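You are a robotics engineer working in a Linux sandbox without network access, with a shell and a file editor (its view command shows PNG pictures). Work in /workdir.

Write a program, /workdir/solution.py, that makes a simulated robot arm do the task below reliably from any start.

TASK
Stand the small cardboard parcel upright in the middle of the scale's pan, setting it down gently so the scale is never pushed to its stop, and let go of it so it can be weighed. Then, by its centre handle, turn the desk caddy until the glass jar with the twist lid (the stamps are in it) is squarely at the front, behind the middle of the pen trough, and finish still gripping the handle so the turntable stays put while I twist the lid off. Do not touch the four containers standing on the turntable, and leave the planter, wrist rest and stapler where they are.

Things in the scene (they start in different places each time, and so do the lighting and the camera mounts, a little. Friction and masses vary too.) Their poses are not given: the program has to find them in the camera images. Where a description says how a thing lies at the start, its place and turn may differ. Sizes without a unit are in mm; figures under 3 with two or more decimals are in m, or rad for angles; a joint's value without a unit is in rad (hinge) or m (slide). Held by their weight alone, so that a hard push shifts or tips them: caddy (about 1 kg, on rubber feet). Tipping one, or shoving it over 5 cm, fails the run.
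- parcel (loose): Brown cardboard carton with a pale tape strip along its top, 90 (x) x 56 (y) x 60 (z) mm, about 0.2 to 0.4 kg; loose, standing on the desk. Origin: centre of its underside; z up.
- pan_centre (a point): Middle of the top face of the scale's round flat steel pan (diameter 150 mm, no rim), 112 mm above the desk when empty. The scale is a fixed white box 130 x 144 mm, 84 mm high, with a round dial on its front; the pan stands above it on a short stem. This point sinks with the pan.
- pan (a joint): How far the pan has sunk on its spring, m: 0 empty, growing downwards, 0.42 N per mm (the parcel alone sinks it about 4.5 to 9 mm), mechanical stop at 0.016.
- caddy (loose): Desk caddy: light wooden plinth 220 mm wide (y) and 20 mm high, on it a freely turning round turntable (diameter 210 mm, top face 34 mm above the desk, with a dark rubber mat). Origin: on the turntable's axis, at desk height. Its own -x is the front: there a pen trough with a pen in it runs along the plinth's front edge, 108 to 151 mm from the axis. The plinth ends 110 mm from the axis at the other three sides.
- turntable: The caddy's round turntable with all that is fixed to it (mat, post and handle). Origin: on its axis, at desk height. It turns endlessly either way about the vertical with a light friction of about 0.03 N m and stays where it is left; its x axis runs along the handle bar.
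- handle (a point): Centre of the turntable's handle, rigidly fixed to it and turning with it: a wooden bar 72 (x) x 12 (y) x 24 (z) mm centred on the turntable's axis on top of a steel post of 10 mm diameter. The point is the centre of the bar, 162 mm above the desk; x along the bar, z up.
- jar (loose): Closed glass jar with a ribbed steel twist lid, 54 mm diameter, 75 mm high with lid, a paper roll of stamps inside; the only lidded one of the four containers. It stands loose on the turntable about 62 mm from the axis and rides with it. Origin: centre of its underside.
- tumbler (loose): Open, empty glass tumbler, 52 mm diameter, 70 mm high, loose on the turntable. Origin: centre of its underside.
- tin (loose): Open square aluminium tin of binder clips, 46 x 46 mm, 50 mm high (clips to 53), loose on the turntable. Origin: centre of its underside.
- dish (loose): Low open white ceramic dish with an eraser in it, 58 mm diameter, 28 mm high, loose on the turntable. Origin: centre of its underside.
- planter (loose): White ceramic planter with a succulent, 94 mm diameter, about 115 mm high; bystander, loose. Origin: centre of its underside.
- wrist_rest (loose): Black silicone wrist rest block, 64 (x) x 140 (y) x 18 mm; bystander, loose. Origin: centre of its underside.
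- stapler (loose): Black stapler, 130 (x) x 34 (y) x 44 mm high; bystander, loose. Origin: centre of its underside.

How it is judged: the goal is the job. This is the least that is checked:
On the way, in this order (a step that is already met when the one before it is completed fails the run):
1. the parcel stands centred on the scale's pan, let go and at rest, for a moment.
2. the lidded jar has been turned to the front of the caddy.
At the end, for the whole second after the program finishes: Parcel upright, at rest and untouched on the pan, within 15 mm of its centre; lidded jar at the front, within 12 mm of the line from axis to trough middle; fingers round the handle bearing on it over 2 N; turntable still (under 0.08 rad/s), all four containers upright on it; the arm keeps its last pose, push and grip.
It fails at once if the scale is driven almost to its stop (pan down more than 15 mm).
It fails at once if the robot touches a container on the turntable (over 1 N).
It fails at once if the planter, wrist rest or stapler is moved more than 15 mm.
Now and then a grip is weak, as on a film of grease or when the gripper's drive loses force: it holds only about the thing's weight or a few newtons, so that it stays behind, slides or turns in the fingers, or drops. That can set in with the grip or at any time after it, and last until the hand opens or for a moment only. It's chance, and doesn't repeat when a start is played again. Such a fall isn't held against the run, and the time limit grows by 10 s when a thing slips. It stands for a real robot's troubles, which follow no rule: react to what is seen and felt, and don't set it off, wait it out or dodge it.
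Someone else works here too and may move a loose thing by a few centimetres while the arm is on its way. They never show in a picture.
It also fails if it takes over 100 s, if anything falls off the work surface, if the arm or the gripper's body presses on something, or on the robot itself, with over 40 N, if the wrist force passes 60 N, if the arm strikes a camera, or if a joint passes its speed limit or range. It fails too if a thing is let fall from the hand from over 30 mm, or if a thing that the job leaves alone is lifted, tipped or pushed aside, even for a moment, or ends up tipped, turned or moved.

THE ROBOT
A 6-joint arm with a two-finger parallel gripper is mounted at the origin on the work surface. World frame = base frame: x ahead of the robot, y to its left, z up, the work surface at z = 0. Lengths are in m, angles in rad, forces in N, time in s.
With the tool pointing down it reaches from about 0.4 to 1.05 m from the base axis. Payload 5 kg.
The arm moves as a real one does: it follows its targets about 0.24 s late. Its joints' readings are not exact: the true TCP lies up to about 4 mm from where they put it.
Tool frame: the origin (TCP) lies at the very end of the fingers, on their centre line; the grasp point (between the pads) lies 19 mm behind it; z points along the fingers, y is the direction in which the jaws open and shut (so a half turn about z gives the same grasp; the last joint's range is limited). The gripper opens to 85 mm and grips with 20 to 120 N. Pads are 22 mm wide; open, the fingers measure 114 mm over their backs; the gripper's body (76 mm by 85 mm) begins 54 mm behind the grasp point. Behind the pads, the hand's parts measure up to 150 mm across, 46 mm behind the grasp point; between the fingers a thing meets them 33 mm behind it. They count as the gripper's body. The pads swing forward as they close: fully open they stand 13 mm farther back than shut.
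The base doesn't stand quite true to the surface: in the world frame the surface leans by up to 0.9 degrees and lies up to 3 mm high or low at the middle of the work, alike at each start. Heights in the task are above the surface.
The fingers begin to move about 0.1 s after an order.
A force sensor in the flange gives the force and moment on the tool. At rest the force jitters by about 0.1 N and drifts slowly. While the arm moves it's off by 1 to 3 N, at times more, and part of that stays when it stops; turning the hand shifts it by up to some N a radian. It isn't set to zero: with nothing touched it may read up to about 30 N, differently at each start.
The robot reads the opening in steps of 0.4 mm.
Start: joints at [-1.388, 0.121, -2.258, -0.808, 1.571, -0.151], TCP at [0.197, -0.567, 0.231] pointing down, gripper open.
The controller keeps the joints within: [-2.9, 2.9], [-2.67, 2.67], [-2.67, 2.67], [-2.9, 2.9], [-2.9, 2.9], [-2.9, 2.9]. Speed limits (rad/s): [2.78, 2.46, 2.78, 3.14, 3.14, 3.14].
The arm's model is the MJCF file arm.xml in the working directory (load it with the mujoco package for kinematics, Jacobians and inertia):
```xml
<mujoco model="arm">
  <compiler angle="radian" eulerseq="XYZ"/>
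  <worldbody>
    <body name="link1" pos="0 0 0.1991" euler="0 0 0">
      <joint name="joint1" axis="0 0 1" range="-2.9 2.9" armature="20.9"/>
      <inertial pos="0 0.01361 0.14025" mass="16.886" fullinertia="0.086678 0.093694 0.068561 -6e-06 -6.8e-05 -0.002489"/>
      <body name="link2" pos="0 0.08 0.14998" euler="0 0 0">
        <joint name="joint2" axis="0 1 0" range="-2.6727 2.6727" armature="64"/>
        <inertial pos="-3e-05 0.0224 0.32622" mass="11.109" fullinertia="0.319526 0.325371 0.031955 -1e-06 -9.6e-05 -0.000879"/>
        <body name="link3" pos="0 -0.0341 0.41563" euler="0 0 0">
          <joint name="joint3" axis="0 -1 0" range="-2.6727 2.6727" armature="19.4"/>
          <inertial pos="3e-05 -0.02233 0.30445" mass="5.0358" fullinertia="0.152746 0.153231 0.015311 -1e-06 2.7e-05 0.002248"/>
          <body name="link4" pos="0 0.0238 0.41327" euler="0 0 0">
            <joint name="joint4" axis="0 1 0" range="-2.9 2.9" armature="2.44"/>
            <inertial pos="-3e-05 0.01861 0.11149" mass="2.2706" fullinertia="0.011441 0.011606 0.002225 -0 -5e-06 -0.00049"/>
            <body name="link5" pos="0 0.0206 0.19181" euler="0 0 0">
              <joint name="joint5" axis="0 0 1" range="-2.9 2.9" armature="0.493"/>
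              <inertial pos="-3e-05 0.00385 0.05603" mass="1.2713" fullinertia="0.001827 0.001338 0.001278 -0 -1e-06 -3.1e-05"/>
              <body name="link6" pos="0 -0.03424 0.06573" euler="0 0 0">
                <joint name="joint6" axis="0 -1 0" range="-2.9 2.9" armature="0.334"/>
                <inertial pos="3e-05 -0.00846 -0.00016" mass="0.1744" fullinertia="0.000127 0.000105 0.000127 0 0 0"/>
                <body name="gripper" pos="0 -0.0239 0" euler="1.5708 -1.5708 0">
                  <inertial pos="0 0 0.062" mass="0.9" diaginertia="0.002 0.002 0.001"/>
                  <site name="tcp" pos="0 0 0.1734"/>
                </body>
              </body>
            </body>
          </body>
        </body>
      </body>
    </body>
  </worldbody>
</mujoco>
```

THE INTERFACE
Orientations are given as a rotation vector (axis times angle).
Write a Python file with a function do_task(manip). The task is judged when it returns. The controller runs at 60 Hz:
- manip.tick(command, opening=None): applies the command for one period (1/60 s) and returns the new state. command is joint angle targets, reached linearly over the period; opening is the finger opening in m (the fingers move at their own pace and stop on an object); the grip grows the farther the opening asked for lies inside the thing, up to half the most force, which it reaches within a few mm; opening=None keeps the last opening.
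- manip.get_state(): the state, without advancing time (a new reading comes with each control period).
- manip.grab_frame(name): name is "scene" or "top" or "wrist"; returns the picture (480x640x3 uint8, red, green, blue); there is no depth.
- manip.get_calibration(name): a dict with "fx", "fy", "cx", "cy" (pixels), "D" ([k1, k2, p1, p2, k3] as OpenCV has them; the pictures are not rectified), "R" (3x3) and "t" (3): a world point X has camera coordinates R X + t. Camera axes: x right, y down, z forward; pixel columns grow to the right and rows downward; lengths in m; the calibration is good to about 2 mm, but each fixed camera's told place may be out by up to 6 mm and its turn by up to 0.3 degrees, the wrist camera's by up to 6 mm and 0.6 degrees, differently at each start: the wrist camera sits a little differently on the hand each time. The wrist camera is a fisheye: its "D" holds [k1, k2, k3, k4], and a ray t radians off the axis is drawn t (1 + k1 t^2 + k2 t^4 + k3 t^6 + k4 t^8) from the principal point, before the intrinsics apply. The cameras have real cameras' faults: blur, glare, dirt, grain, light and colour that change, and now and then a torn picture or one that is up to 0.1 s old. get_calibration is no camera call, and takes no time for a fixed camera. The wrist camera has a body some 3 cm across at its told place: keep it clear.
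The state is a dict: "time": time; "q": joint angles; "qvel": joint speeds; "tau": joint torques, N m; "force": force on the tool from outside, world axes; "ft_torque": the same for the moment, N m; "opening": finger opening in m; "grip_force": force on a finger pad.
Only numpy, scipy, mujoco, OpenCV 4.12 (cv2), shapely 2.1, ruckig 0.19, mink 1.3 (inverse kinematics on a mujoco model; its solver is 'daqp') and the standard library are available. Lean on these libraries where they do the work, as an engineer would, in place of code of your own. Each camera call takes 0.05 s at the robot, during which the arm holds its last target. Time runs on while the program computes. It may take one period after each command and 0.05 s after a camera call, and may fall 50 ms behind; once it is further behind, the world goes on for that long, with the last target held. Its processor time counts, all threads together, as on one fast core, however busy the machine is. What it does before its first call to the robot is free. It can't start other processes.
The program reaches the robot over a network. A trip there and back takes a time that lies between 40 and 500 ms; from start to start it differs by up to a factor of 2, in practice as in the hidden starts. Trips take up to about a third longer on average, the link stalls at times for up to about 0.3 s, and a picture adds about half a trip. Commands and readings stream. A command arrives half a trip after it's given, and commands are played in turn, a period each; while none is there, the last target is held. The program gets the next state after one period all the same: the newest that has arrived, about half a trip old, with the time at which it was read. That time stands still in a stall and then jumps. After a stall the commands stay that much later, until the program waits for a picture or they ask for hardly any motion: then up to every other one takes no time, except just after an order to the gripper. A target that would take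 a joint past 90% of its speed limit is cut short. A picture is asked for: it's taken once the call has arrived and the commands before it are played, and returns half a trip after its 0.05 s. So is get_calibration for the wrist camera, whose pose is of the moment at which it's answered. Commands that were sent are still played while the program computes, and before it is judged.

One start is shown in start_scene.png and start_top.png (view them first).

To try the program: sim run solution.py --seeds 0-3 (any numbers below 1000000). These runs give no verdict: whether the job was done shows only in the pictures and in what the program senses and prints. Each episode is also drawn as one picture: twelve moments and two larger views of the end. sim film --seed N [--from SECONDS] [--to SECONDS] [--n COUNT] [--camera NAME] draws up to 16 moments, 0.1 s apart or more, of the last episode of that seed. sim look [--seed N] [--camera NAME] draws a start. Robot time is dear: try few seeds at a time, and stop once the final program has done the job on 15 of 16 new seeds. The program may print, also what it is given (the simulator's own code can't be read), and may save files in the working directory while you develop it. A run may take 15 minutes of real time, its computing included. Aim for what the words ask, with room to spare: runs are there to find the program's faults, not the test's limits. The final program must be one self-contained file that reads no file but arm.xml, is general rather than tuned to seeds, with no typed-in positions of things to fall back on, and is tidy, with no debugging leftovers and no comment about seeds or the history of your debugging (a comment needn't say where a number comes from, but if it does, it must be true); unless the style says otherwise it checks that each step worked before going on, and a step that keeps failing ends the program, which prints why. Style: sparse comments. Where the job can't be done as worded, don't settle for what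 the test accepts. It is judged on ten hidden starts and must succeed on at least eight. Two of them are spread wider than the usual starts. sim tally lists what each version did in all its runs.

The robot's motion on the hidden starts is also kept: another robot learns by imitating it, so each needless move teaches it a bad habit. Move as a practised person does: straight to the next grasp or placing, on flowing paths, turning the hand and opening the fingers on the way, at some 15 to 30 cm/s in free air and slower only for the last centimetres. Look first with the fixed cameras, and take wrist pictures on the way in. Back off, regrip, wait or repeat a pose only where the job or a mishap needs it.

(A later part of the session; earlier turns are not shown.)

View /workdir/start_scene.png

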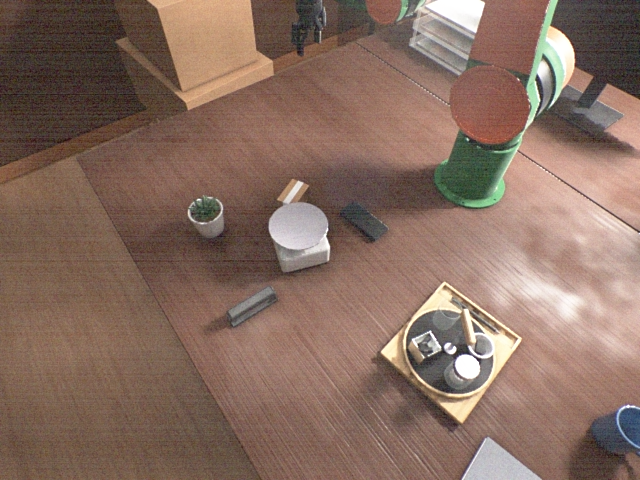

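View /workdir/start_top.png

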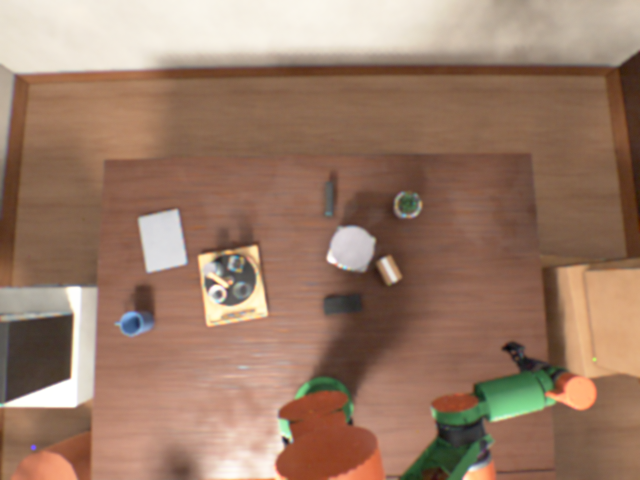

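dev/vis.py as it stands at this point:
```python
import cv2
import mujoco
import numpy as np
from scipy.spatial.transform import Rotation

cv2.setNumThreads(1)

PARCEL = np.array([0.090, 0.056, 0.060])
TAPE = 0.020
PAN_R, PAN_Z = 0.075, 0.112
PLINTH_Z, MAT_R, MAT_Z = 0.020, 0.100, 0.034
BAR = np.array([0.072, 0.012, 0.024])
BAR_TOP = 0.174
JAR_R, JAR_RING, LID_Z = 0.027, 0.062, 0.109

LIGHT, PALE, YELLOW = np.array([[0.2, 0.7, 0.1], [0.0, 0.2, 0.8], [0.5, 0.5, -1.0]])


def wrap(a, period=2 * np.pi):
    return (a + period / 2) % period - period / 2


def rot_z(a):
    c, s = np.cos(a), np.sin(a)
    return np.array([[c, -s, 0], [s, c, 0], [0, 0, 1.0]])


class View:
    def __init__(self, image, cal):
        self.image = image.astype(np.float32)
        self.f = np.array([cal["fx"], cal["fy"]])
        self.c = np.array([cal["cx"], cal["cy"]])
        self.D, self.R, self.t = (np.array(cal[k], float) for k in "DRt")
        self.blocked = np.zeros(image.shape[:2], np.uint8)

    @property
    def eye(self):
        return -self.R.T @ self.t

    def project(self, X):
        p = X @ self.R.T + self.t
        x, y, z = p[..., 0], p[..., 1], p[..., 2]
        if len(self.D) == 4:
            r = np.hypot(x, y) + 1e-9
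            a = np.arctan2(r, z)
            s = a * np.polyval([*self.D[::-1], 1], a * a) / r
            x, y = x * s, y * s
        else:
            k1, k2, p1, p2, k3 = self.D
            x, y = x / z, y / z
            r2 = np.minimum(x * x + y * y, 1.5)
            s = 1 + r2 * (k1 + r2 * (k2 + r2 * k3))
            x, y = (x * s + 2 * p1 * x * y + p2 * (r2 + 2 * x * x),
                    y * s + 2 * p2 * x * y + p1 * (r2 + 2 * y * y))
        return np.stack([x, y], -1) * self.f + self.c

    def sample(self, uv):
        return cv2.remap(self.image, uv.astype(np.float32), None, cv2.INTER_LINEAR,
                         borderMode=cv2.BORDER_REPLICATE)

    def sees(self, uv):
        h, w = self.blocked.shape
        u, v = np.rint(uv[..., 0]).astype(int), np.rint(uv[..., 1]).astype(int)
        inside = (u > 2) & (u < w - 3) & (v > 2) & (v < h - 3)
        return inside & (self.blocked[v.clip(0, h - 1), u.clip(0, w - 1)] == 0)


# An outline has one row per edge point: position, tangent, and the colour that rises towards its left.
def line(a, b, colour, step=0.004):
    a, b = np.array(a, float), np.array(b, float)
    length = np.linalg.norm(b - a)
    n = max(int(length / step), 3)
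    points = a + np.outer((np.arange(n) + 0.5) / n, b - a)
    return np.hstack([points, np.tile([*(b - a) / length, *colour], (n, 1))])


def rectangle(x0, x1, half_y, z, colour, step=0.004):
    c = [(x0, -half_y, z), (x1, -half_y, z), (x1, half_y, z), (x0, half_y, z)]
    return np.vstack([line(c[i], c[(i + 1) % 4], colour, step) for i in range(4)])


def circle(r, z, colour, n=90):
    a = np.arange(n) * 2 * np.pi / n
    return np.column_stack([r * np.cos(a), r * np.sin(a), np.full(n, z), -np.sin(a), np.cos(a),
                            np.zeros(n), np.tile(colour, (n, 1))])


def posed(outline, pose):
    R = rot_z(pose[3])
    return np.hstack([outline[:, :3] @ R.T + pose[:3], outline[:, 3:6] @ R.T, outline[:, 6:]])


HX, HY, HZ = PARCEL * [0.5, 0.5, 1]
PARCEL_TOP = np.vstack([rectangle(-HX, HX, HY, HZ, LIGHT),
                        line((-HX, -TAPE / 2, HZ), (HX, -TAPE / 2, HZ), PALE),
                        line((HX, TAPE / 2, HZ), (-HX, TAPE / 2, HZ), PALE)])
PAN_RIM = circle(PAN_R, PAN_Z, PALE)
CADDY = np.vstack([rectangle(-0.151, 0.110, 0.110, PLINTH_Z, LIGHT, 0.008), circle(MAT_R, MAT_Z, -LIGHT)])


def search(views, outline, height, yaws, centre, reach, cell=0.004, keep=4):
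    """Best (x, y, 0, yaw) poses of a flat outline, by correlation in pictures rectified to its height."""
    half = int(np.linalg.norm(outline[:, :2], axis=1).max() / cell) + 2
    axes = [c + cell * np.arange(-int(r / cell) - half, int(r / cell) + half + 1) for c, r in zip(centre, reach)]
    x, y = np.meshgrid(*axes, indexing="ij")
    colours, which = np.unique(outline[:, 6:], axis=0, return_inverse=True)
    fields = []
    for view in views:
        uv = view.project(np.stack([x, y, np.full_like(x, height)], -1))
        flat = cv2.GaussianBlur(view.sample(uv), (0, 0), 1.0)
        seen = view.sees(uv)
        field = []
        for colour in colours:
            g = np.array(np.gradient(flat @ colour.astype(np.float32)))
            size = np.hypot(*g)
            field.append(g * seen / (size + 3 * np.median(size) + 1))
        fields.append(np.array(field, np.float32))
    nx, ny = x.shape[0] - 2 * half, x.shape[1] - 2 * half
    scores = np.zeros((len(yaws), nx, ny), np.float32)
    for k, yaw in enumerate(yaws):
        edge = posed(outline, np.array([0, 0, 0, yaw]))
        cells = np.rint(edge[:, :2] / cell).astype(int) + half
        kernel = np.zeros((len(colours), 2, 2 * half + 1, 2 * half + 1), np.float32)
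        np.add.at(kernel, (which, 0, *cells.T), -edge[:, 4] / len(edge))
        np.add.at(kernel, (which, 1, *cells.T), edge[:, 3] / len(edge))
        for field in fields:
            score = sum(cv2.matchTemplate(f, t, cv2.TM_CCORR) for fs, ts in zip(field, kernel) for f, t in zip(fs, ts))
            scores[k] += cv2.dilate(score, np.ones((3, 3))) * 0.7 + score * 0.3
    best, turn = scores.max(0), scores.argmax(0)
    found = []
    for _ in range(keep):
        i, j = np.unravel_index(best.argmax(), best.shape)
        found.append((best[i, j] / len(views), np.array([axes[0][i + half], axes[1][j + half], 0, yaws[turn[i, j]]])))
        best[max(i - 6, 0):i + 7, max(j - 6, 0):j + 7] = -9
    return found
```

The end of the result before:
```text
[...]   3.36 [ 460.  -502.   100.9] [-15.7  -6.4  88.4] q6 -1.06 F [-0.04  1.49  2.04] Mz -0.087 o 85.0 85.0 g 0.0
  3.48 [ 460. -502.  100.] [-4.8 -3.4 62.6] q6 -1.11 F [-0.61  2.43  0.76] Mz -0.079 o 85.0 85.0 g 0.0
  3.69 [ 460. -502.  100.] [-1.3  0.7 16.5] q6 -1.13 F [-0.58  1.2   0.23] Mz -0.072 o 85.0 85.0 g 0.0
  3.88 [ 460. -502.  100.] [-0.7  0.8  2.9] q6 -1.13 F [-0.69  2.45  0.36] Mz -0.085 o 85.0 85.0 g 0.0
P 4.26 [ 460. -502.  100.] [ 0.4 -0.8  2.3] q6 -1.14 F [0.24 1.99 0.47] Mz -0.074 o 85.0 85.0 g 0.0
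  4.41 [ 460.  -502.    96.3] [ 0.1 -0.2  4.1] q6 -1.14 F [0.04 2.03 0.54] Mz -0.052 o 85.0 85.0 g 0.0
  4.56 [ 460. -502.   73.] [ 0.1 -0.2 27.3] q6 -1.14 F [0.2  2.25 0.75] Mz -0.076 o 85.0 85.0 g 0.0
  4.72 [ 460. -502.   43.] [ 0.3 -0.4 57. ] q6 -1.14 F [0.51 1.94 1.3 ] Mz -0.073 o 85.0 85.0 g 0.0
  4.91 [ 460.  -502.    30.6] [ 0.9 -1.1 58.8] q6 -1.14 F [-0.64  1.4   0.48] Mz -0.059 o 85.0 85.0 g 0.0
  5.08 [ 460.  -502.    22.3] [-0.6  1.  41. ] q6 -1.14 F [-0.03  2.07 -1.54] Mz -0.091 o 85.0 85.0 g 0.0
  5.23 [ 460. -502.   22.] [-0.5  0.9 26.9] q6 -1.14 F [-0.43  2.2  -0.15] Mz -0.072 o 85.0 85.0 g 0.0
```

```bash
cd /workdir; cat > dev/z.py <<'E'
import pickle,cv2,numpy as np
d=pickle.load(open('data/col_1799217940668.pkl','rb'))
w=[p['img'] for p in d['pics'] if p['name']=='wrist']
o=[]
for i in (0,7):
  im=cv2.resize(w[i][280:480,150:560],None,fx=4,fy=4,interpolation=cv2.INTER_CUBIC);o.append(im)
cv2.imwrite('pics/a.png',np.vstack(o)[...,::-1])
d2=pickle.load(open('data/col_1799217942296.pkl','rb'))
w2=[p['img'] for p in d2['pics'] if p['name']=='wrist']
o=[cv2.resize(x[110:330,205:445],None,fx=3.5,fy=3.5,interpolation=cv2.INTER_CUBIC) for x in(w[7],w[8],w2[7],w2[8])]
cv2.imwrite('pics/b.png',np.vstack([np.hstack(o[:2]),np.hstack(o[2:])])[...,::-1])
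E
python dev/z.py
```

View /workdir/pics/a.png

View /workdir/pics/b.png

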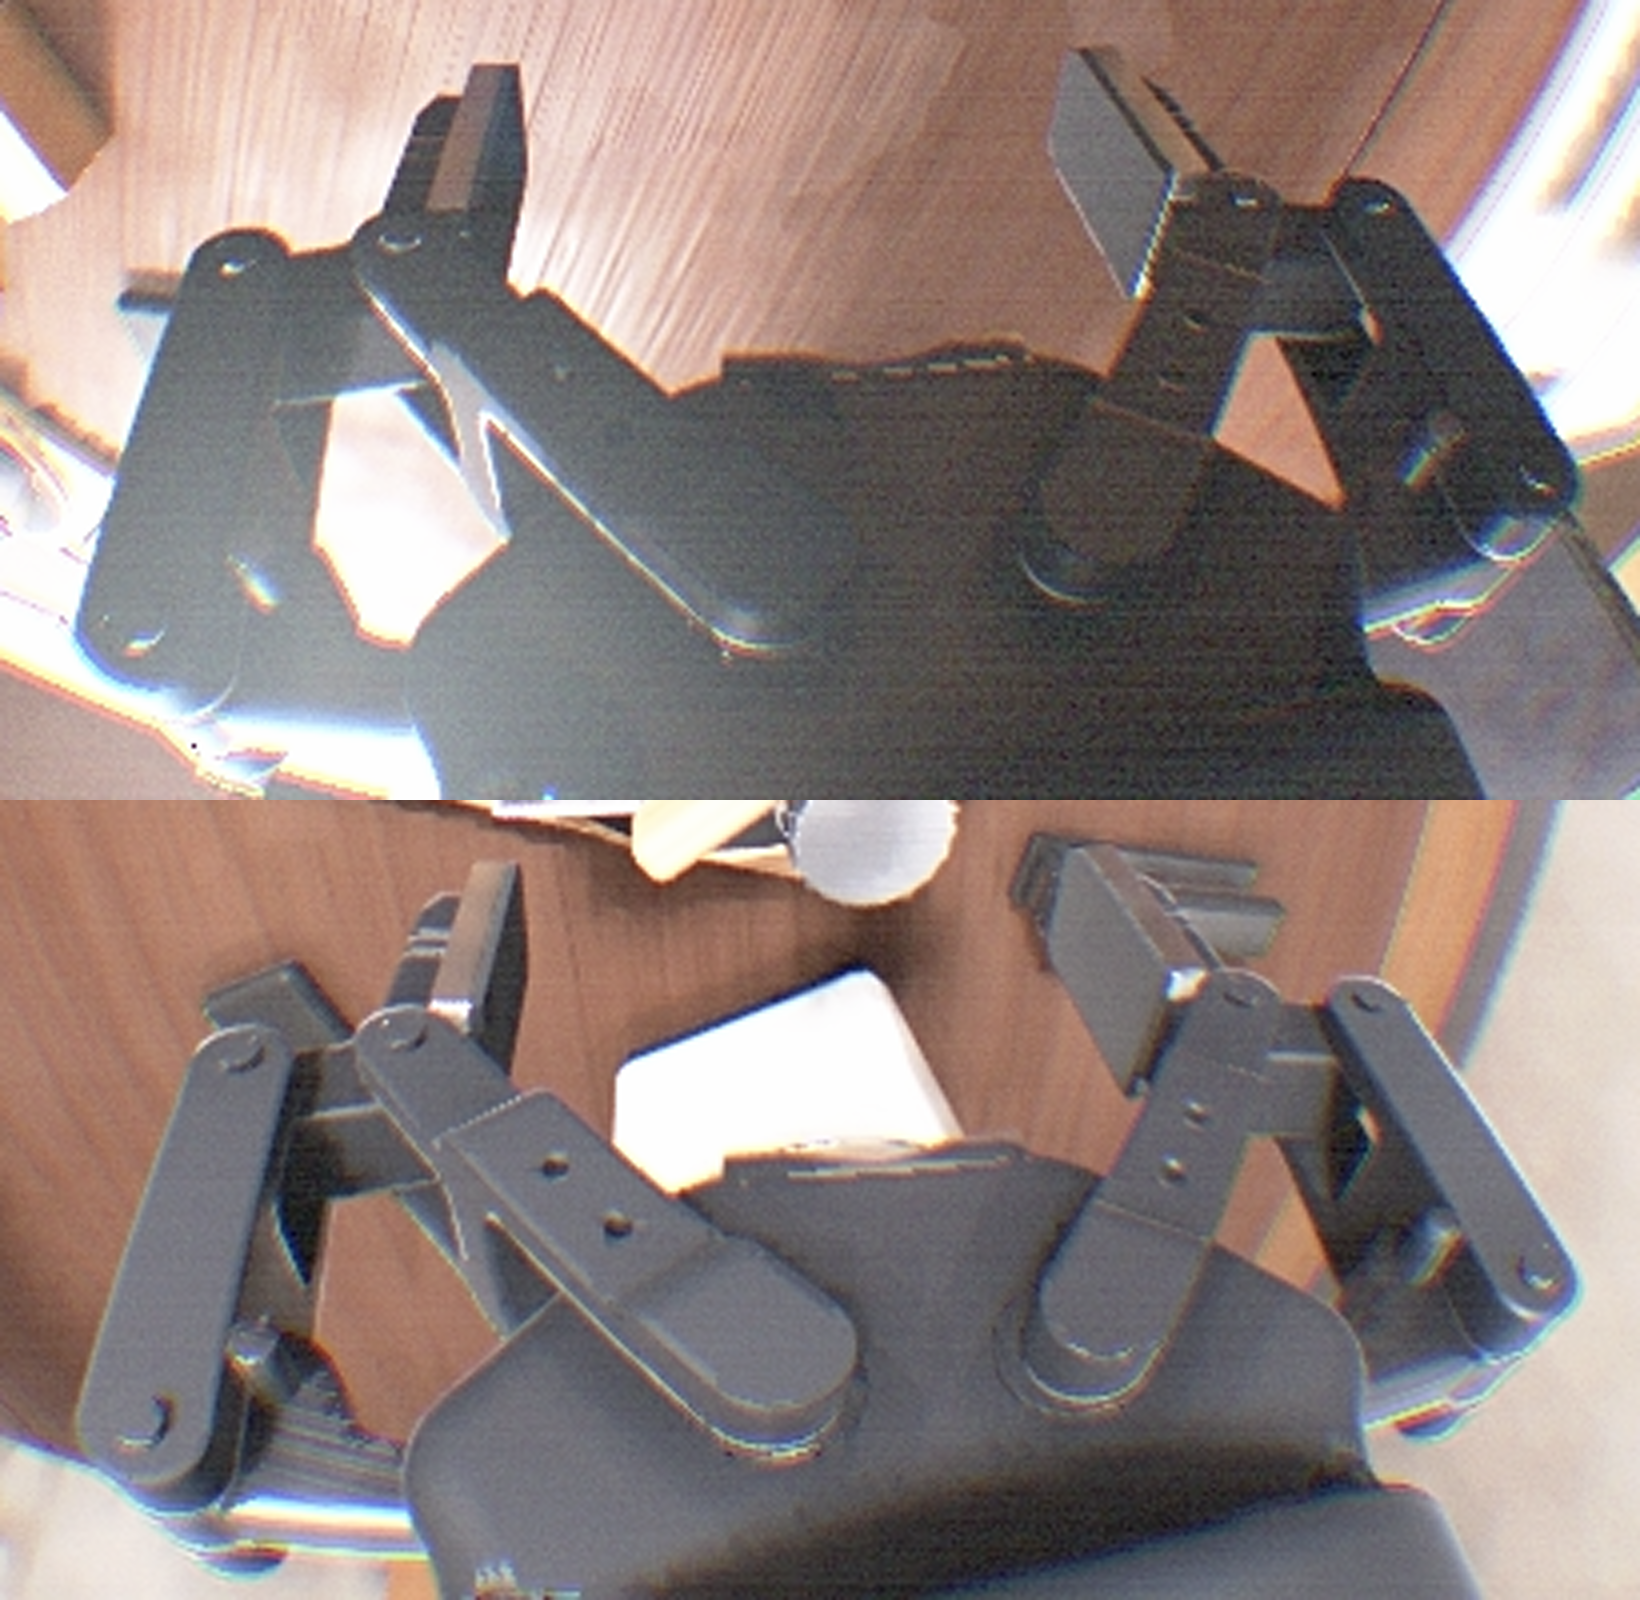

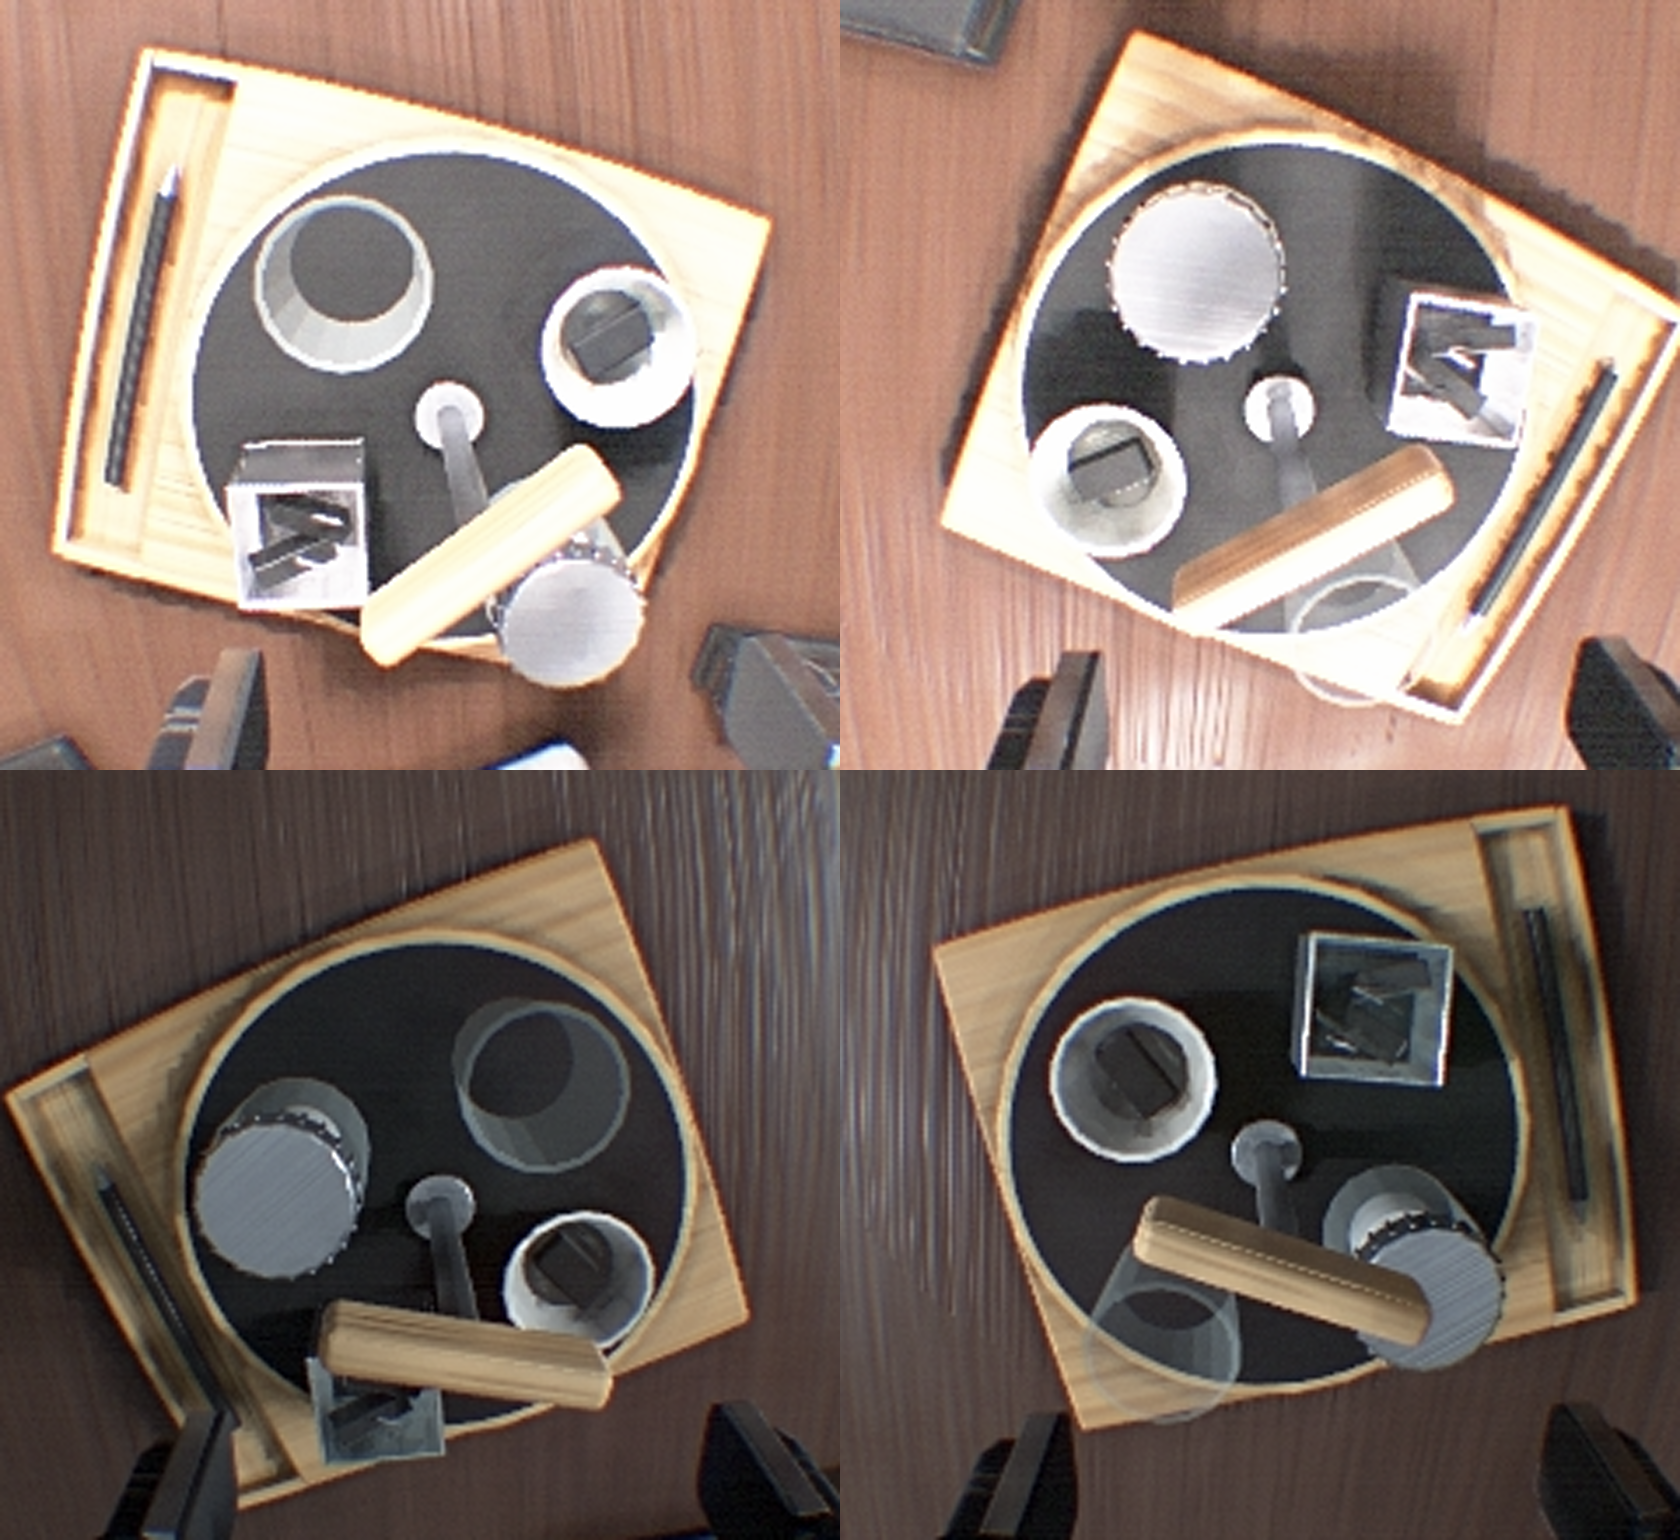

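```bash
cd /workdir; cat >> dev/vis.py <<'E'


def edge_pixels(view, outline):
    """Pixels of the outline's points, and unit normals pointing to its left."""
    uv = view.project(outline[:, :3])
    along = view.project(outline[:, :3] + 1e-4 * outline[:, 3:6]) - uv
    return uv, along[:, ::-1] * [1, -1] / np.linalg.norm(along, axis=1, keepdims=True)


def edge_profiles(view, outline, reach):
    """Strength (0 to 1) of the expected edge at pixel offsets across the outline."""
    uv, normal = edge_pixels(view, outline)
    offsets = np.arange(-reach - 1, reach + 1.1, 0.5)
    across = uv[:, None] + offsets[:, None] * normal[:, None]
    side = normal[:, None, ::-1] * [1, -1]
    colours = sum(view.sample(across + k * side) for k in (-1.3, 0, 1.3)) / 3
    level = np.einsum("nkc,nc->nk", colours, outline[:, 6:])
    rise = np.maximum(level[:, 4:] - level[:, :-4], 0) * view.sees(uv)[:, None]
    return uv, normal, offsets[2:-2], rise / (rise + view.grain)


def fit(model, start, sigma, reaches=(6, 4, 2, 2)):
    """Fits model(x) -> [(view, outline), ...] to the pictures' edges; returns x and the share of edge found."""
    start, sigma = np.array(start, float), np.array(sigma, float)
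    x = start.copy()
    for reach in reaches:
        targets, normals, weights, seen = [], [], [], 0
        for view, outline in model(x):
            uv, normal, offsets, strength = edge_profiles(view, outline, reach + 1)
            peak = (strength[:, 1:-1] >= strength[:, :-2]) & (strength[:, 1:-1] > strength[:, 2:])
            merit = strength[:, 1:-1] * peak * np.exp(-0.5 * (offsets[1:-1] / reach) ** 2)
            i, k = np.arange(len(uv)), merit.argmax(1) + 1
            a, b, c = strength[i, k - 1], strength[i, k], strength[i, k + 1]
            shift = offsets[k] + 0.25 * np.clip((c - a) / (2 * b - a - c + 1e-9), -1, 1)
            targets.append(uv + shift[:, None] * normal)
            normals.append(normal)
            weights.append(b * peak[i, k - 1])
            seen += view.sees(uv).sum()
        targets, normals, weights = map(np.concatenate, (targets, normals, weights))

        def residual(p):
            uv = np.vstack([view.project(outline[:, :3]) for view, outline in model(p)])
            return ((uv - targets) * normals).sum(1)

        r = residual(x)
        J = np.column_stack([residual(x + d) - r for d in np.diag(sigma * 0.01)]) / 0.01
        prior, step = (x - start) / sigma, np.zeros(len(x))
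        for _ in range(4):
            w = 0.5 * weights ** 2 / (1 + ((r + J @ step) / (0.35 * reach)) ** 2) ** 2
            step = -np.linalg.solve(J.T @ (w[:, None] * J) + np.eye(len(x)), J.T @ (w * r) + prior)
        x = x + step * sigma
    return x, np.sum((weights > 0.4) & (np.abs(r + J @ step) < 1.2)) / max(seen, len(r) / 3)
E
python - <<'E'
s=open('dev/vis.py').read()
s=s.replace("""        self.blocked = np.zeros(image.shape[:2], np.uint8)
""","""        self.blocked = np.zeros(image.shape[:2], np.uint8)
        green = self.image[100:380, 100:540, 1]
        self.grain = 8 + 2 * np.median(np.abs(green[2:] - green[:-2]))
""")
open('dev/vis.py','w').write(s)
E
cat > dev/cal.py <<'E'
import sys;sys.path.insert(0,'dev')
from vis import *
import pickle
np.set_printoptions(precision=4,suppress=True,linewidth=200)
m=mujoco.MjModel.from_xml_path('arm.xml');D=mujoco.MjData(m)
def fk(q): D.qpos[:]=q;mujoco.mj_kinematics(m,D);return D.site_xpos[0].copy(),D.site_xmat[0].reshape(3,3).copy()
def draw(v,ols,box=None,k=3):
    im=cv2.resize(v.image.astype('u1'),None,fx=k,fy=k,interpolation=cv2.INTER_CUBIC)
    for ol in ols:
        for u in v.project(ol[:,:3]): cv2.circle(im,tuple(np.rint((u+.5)*k-.5).astype(int).tolist()),1,(0,255,0),-1)
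    if box: im=im[box[1]*k:box[3]*k,box[0]*k:box[2]*k]
    return im[...,::-1]
def load(f):
    d=pickle.load(open(f,'rb'));c,s=d['cal']['wrist'];p,R=fk(s['q'])
    d['eye']=R.T@(-c['R'].T@c['t']-p);d['Rc']=c['R']@R;d['w']=[x for x in d['pics'] if x['name']=='wrist'];return d
def setv(v,d,e,q=None):
    p,R=fk(q) if q is not None else (np.zeros(3),np.eye(3))
    v.R=Rotation.from_rotvec(e[3:6]).as_matrix()@d['Rc']@R.T;v.t=-v.R@(p+R@(d['eye']+e[:3]));return v
if __name__=='__main__':
  for f,cd in(('data/col_1799217940668.pkl',[.572,.132,0,5.934]),('data/col_1799217942296.pkl',[.509,.174,0,.349])):
    d=load(f);W=d['w'][6:9];V=[View(w['img'],d['cal']['wrist'][0]) for w in W]
    def model(x):
        T=Rotation.from_rotvec([x[10],x[11],0]).as_matrix()
        ol=np.vstack([rectangle(-x[14],x[15],x[15],x[16],LIGHT,.008),circle(x[12],MAT_Z,-LIGHT),circle(x[13],.037,PALE,30)])
        ol=posed(ol,[0,0,0,x[9]]);ol[:,:3]=ol[:,:3]@T.T+x[6:9]
        return [(setv(v,d,x,w['state']['q']),ol) for v,w in zip(V,W)]
    x0=[0]*6+cd+[0,0,.1,.011,.151,.11,.02]
    x,s=fit(model,x0,[.004]*3+[.006]*3+[.01,.01,.005,.1,.01,.01,.002,.002,.001,.0005,.003],(10,8,6,4,3,2,2,2))
    print(x,s)
    cv2.imwrite('pics/c%s.png'%f[-5],np.hstack([draw(v,[o],(205,110,445,330)) for v,o in model(x)]))
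    v=setv(V[0],d,x);print(v.project(np.array([[a*.011,b*.04265,-.013] for b in(-1,1) for a in(1,-1)])), ((v.project(np.array([[a*.011,b*.04265,-.013] for b in(-1,1) for a in(1,-1)]))+.5-[150,280])*4))
E
python dev/cal.py
```

View /workdir/pics/c6.png

```text
[ 0.0045 -0.0017 -0.0003 -0.0013 -0.0047 -0.0017  0.5739  0.1311 -0.0005  5.9448  0.007   0.0004  0.0988  0.0128  0.1507  0.1101  0.0187] 0.9005602240896359
[[278.3678 291.7346]
 [280.9468 320.682 ]
 [414.4604 289.0405]
 [408.6312 317.0599]] [[ 515.4713   48.9382]
 [ 525.7873  164.728 ]
 [1059.8418   38.1621]
 [1036.5249  150.2395]]
[ 0.0035  0.0032 -0.0007 -0.002  -0.0022  0.0001  0.5114  0.1641 -0.0012  0.3165  0.0025  0.0037  0.0993  0.0131  0.1505  0.1101  0.0184] 0.9103641456582633
[[270.9734 289.9719]
 [273.9635 319.0046]
 [408.0433 288.1765]
 [402.5239 316.4833]] [[ 485.8937   41.8875]
 [ 497.854   158.0182]
 [1034.1732   34.706 ]
 [1012.0958  147.9332]]
```

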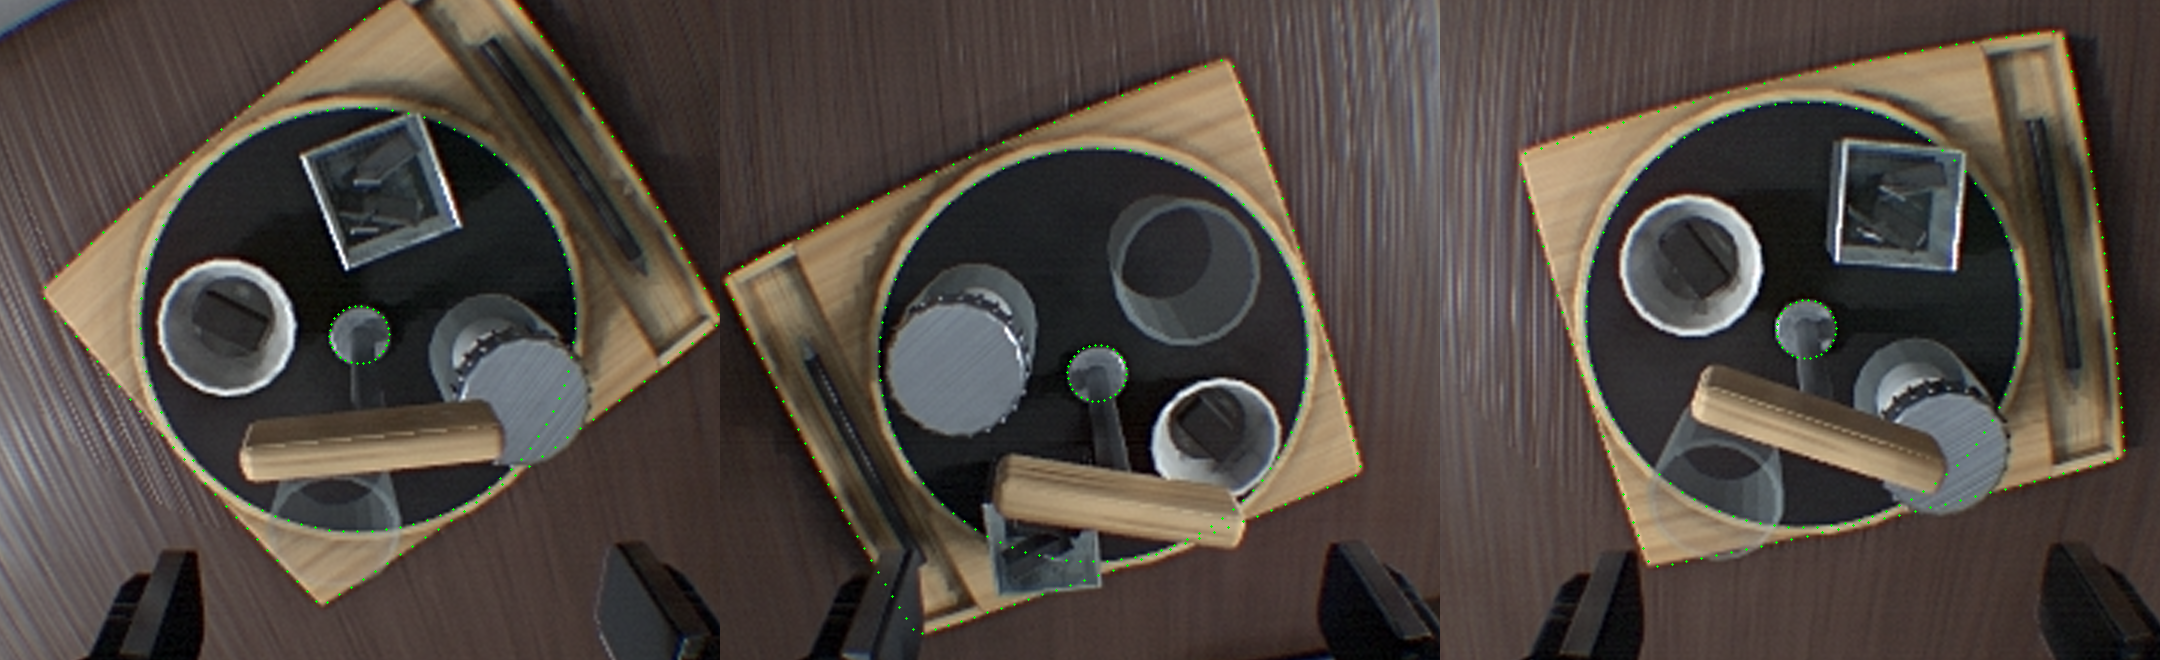

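```bash
cd /workdir; cat >> dev/vis.py <<'E'


def box_contour(eye, low, high, radius, colours, counts):
    """The contour of a box with rounded edges, as seen from eye."""
    low, high = np.array(low) + radius, np.array(high) - radius
    rows = []
    for axis, count in enumerate(counts):
        u, v = (axis + 1) % 3, (axis + 2) % 3
        for su, sv in ((1, 1), (1, -1), (-1, 1), (-1, -1)):
            a = low.copy()
            a[u], a[v] = (high if su > 0 else low)[u], (high if sv > 0 else low)[v]
            facing_u, facing_v = su * (eye[u] - a[u]) > 0, sv * (eye[v] - a[v]) > 0
            if facing_u != facing_v:
                tangent = np.eye(3)[axis] * su * sv * (1 if facing_u else -1)
                outward = np.cross(tangent, eye - a)
                a += radius * outward / np.linalg.norm(outward)
                points = a + np.outer((np.arange(count) + 0.5) / count * (high - low)[axis], np.eye(3)[axis])
                rows += [np.hstack([points, np.tile([*tangent, *c], (count, 1))]) for c in colours]
    return np.vstack(rows)
E
cat > dev/cal2.py <<'E'
from cal import *
for f,cd in(('data/col_1799217940668.pkl',[.5739,.1311,0,5.9448]),('data/col_1799217942296.pkl',[.5114,.1641,0,.3165])):
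    d=load(f);W=d['w'][6:9];V=[View(w['img'],d['cal']['wrist'][0]) for w in W]
    def model(x):
        T=Rotation.from_rotvec([x[10],x[11],0]).as_matrix();out=[]
        for v,w in zip(V,W):
          setv(v,d,x,w['state']['q'])
          ol=np.vstack([rectangle(-.151,.11,.11,.019,LIGHT,.008),circle(.099,MAT_Z,-LIGHT),circle(.013,.037,PALE,30)])
          eye=rot_z(-x0[12])@(v0[len(out)]-cd[:3])
          h=box_contour(eye,[-.036,-.006,.15],[.036,.006,.174],x[13],(LIGHT,YELLOW),(20,4,6))
          ol=np.vstack([posed(ol,[0,0,0,x[9]]),posed(h,[0,0,0,x[12]])]);ol[:,:3]=ol[:,:3]@T.T+x[6:9]
          out.append((v,ol))
        return out
    x0=[.004,0,0,0,0,0]+cd+[0,0,0,.002]
    v0=[setv(v,d,np.array(x0),w['state']['q']).eye for v,w in zip(V,W)]
    best=[]
    for a in np.arange(0,np.pi,.1):
        x0[12]=a;best.append(sum(edge_profiles(v,o,5)[3].max(1).sum() for v,o in model(np.array(x0))))
    x0[12]=np.argmax(best)*.1
    x,s=fit(model,x0,[.004]*3+[.006]*3+[.01,.01,.005,.1,.01,.01,.1,.001],(10,8,6,4,3,2,2,2))
    print(x,s)
    cv2.imwrite('pics/c%s.png'%f[-5],np.hstack([draw(v,[o],(205,110,445,330)) for v,o in model(x)]))
    v=setv(V[0],d,x);u=v.project(np.array([[a*.011,b*.04265,-.013] for b in(-1,1) for a in(1,-1)]));print(u.ravel(),((u+.5-[150,280])*4).ravel())
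E
python dev/cal2.py
```

View /workdir/pics/c6.png

```text
[ 0.0052 -0.0022 -0.0005  0.0004 -0.006  -0.0024  0.574   0.131  -0.0008  5.9442  0.0048  0.0038  0.6024  0.0037] 0.8249534450651769
[279.0761 292.3046 281.6222 321.0792 414.5903 289.4338 408.7593 317.2759] [ 518.3044   51.2182  528.4888  166.317  1060.3612   39.7353 1037.037   151.1037]
[ 0.0036  0.0033 -0.0008 -0.0016 -0.002  -0.0003  0.5115  0.1642 -0.0012  0.3164  0.0083  0.0027  2.888   0.0038] 0.8845437616387337
[270.9681 289.9747 273.9738 318.9886 407.996  288.133  402.4917 316.4288] [ 485.8724   41.8988  497.8951  157.9544 1033.9839   34.532  1011.9666  147.7152]
```

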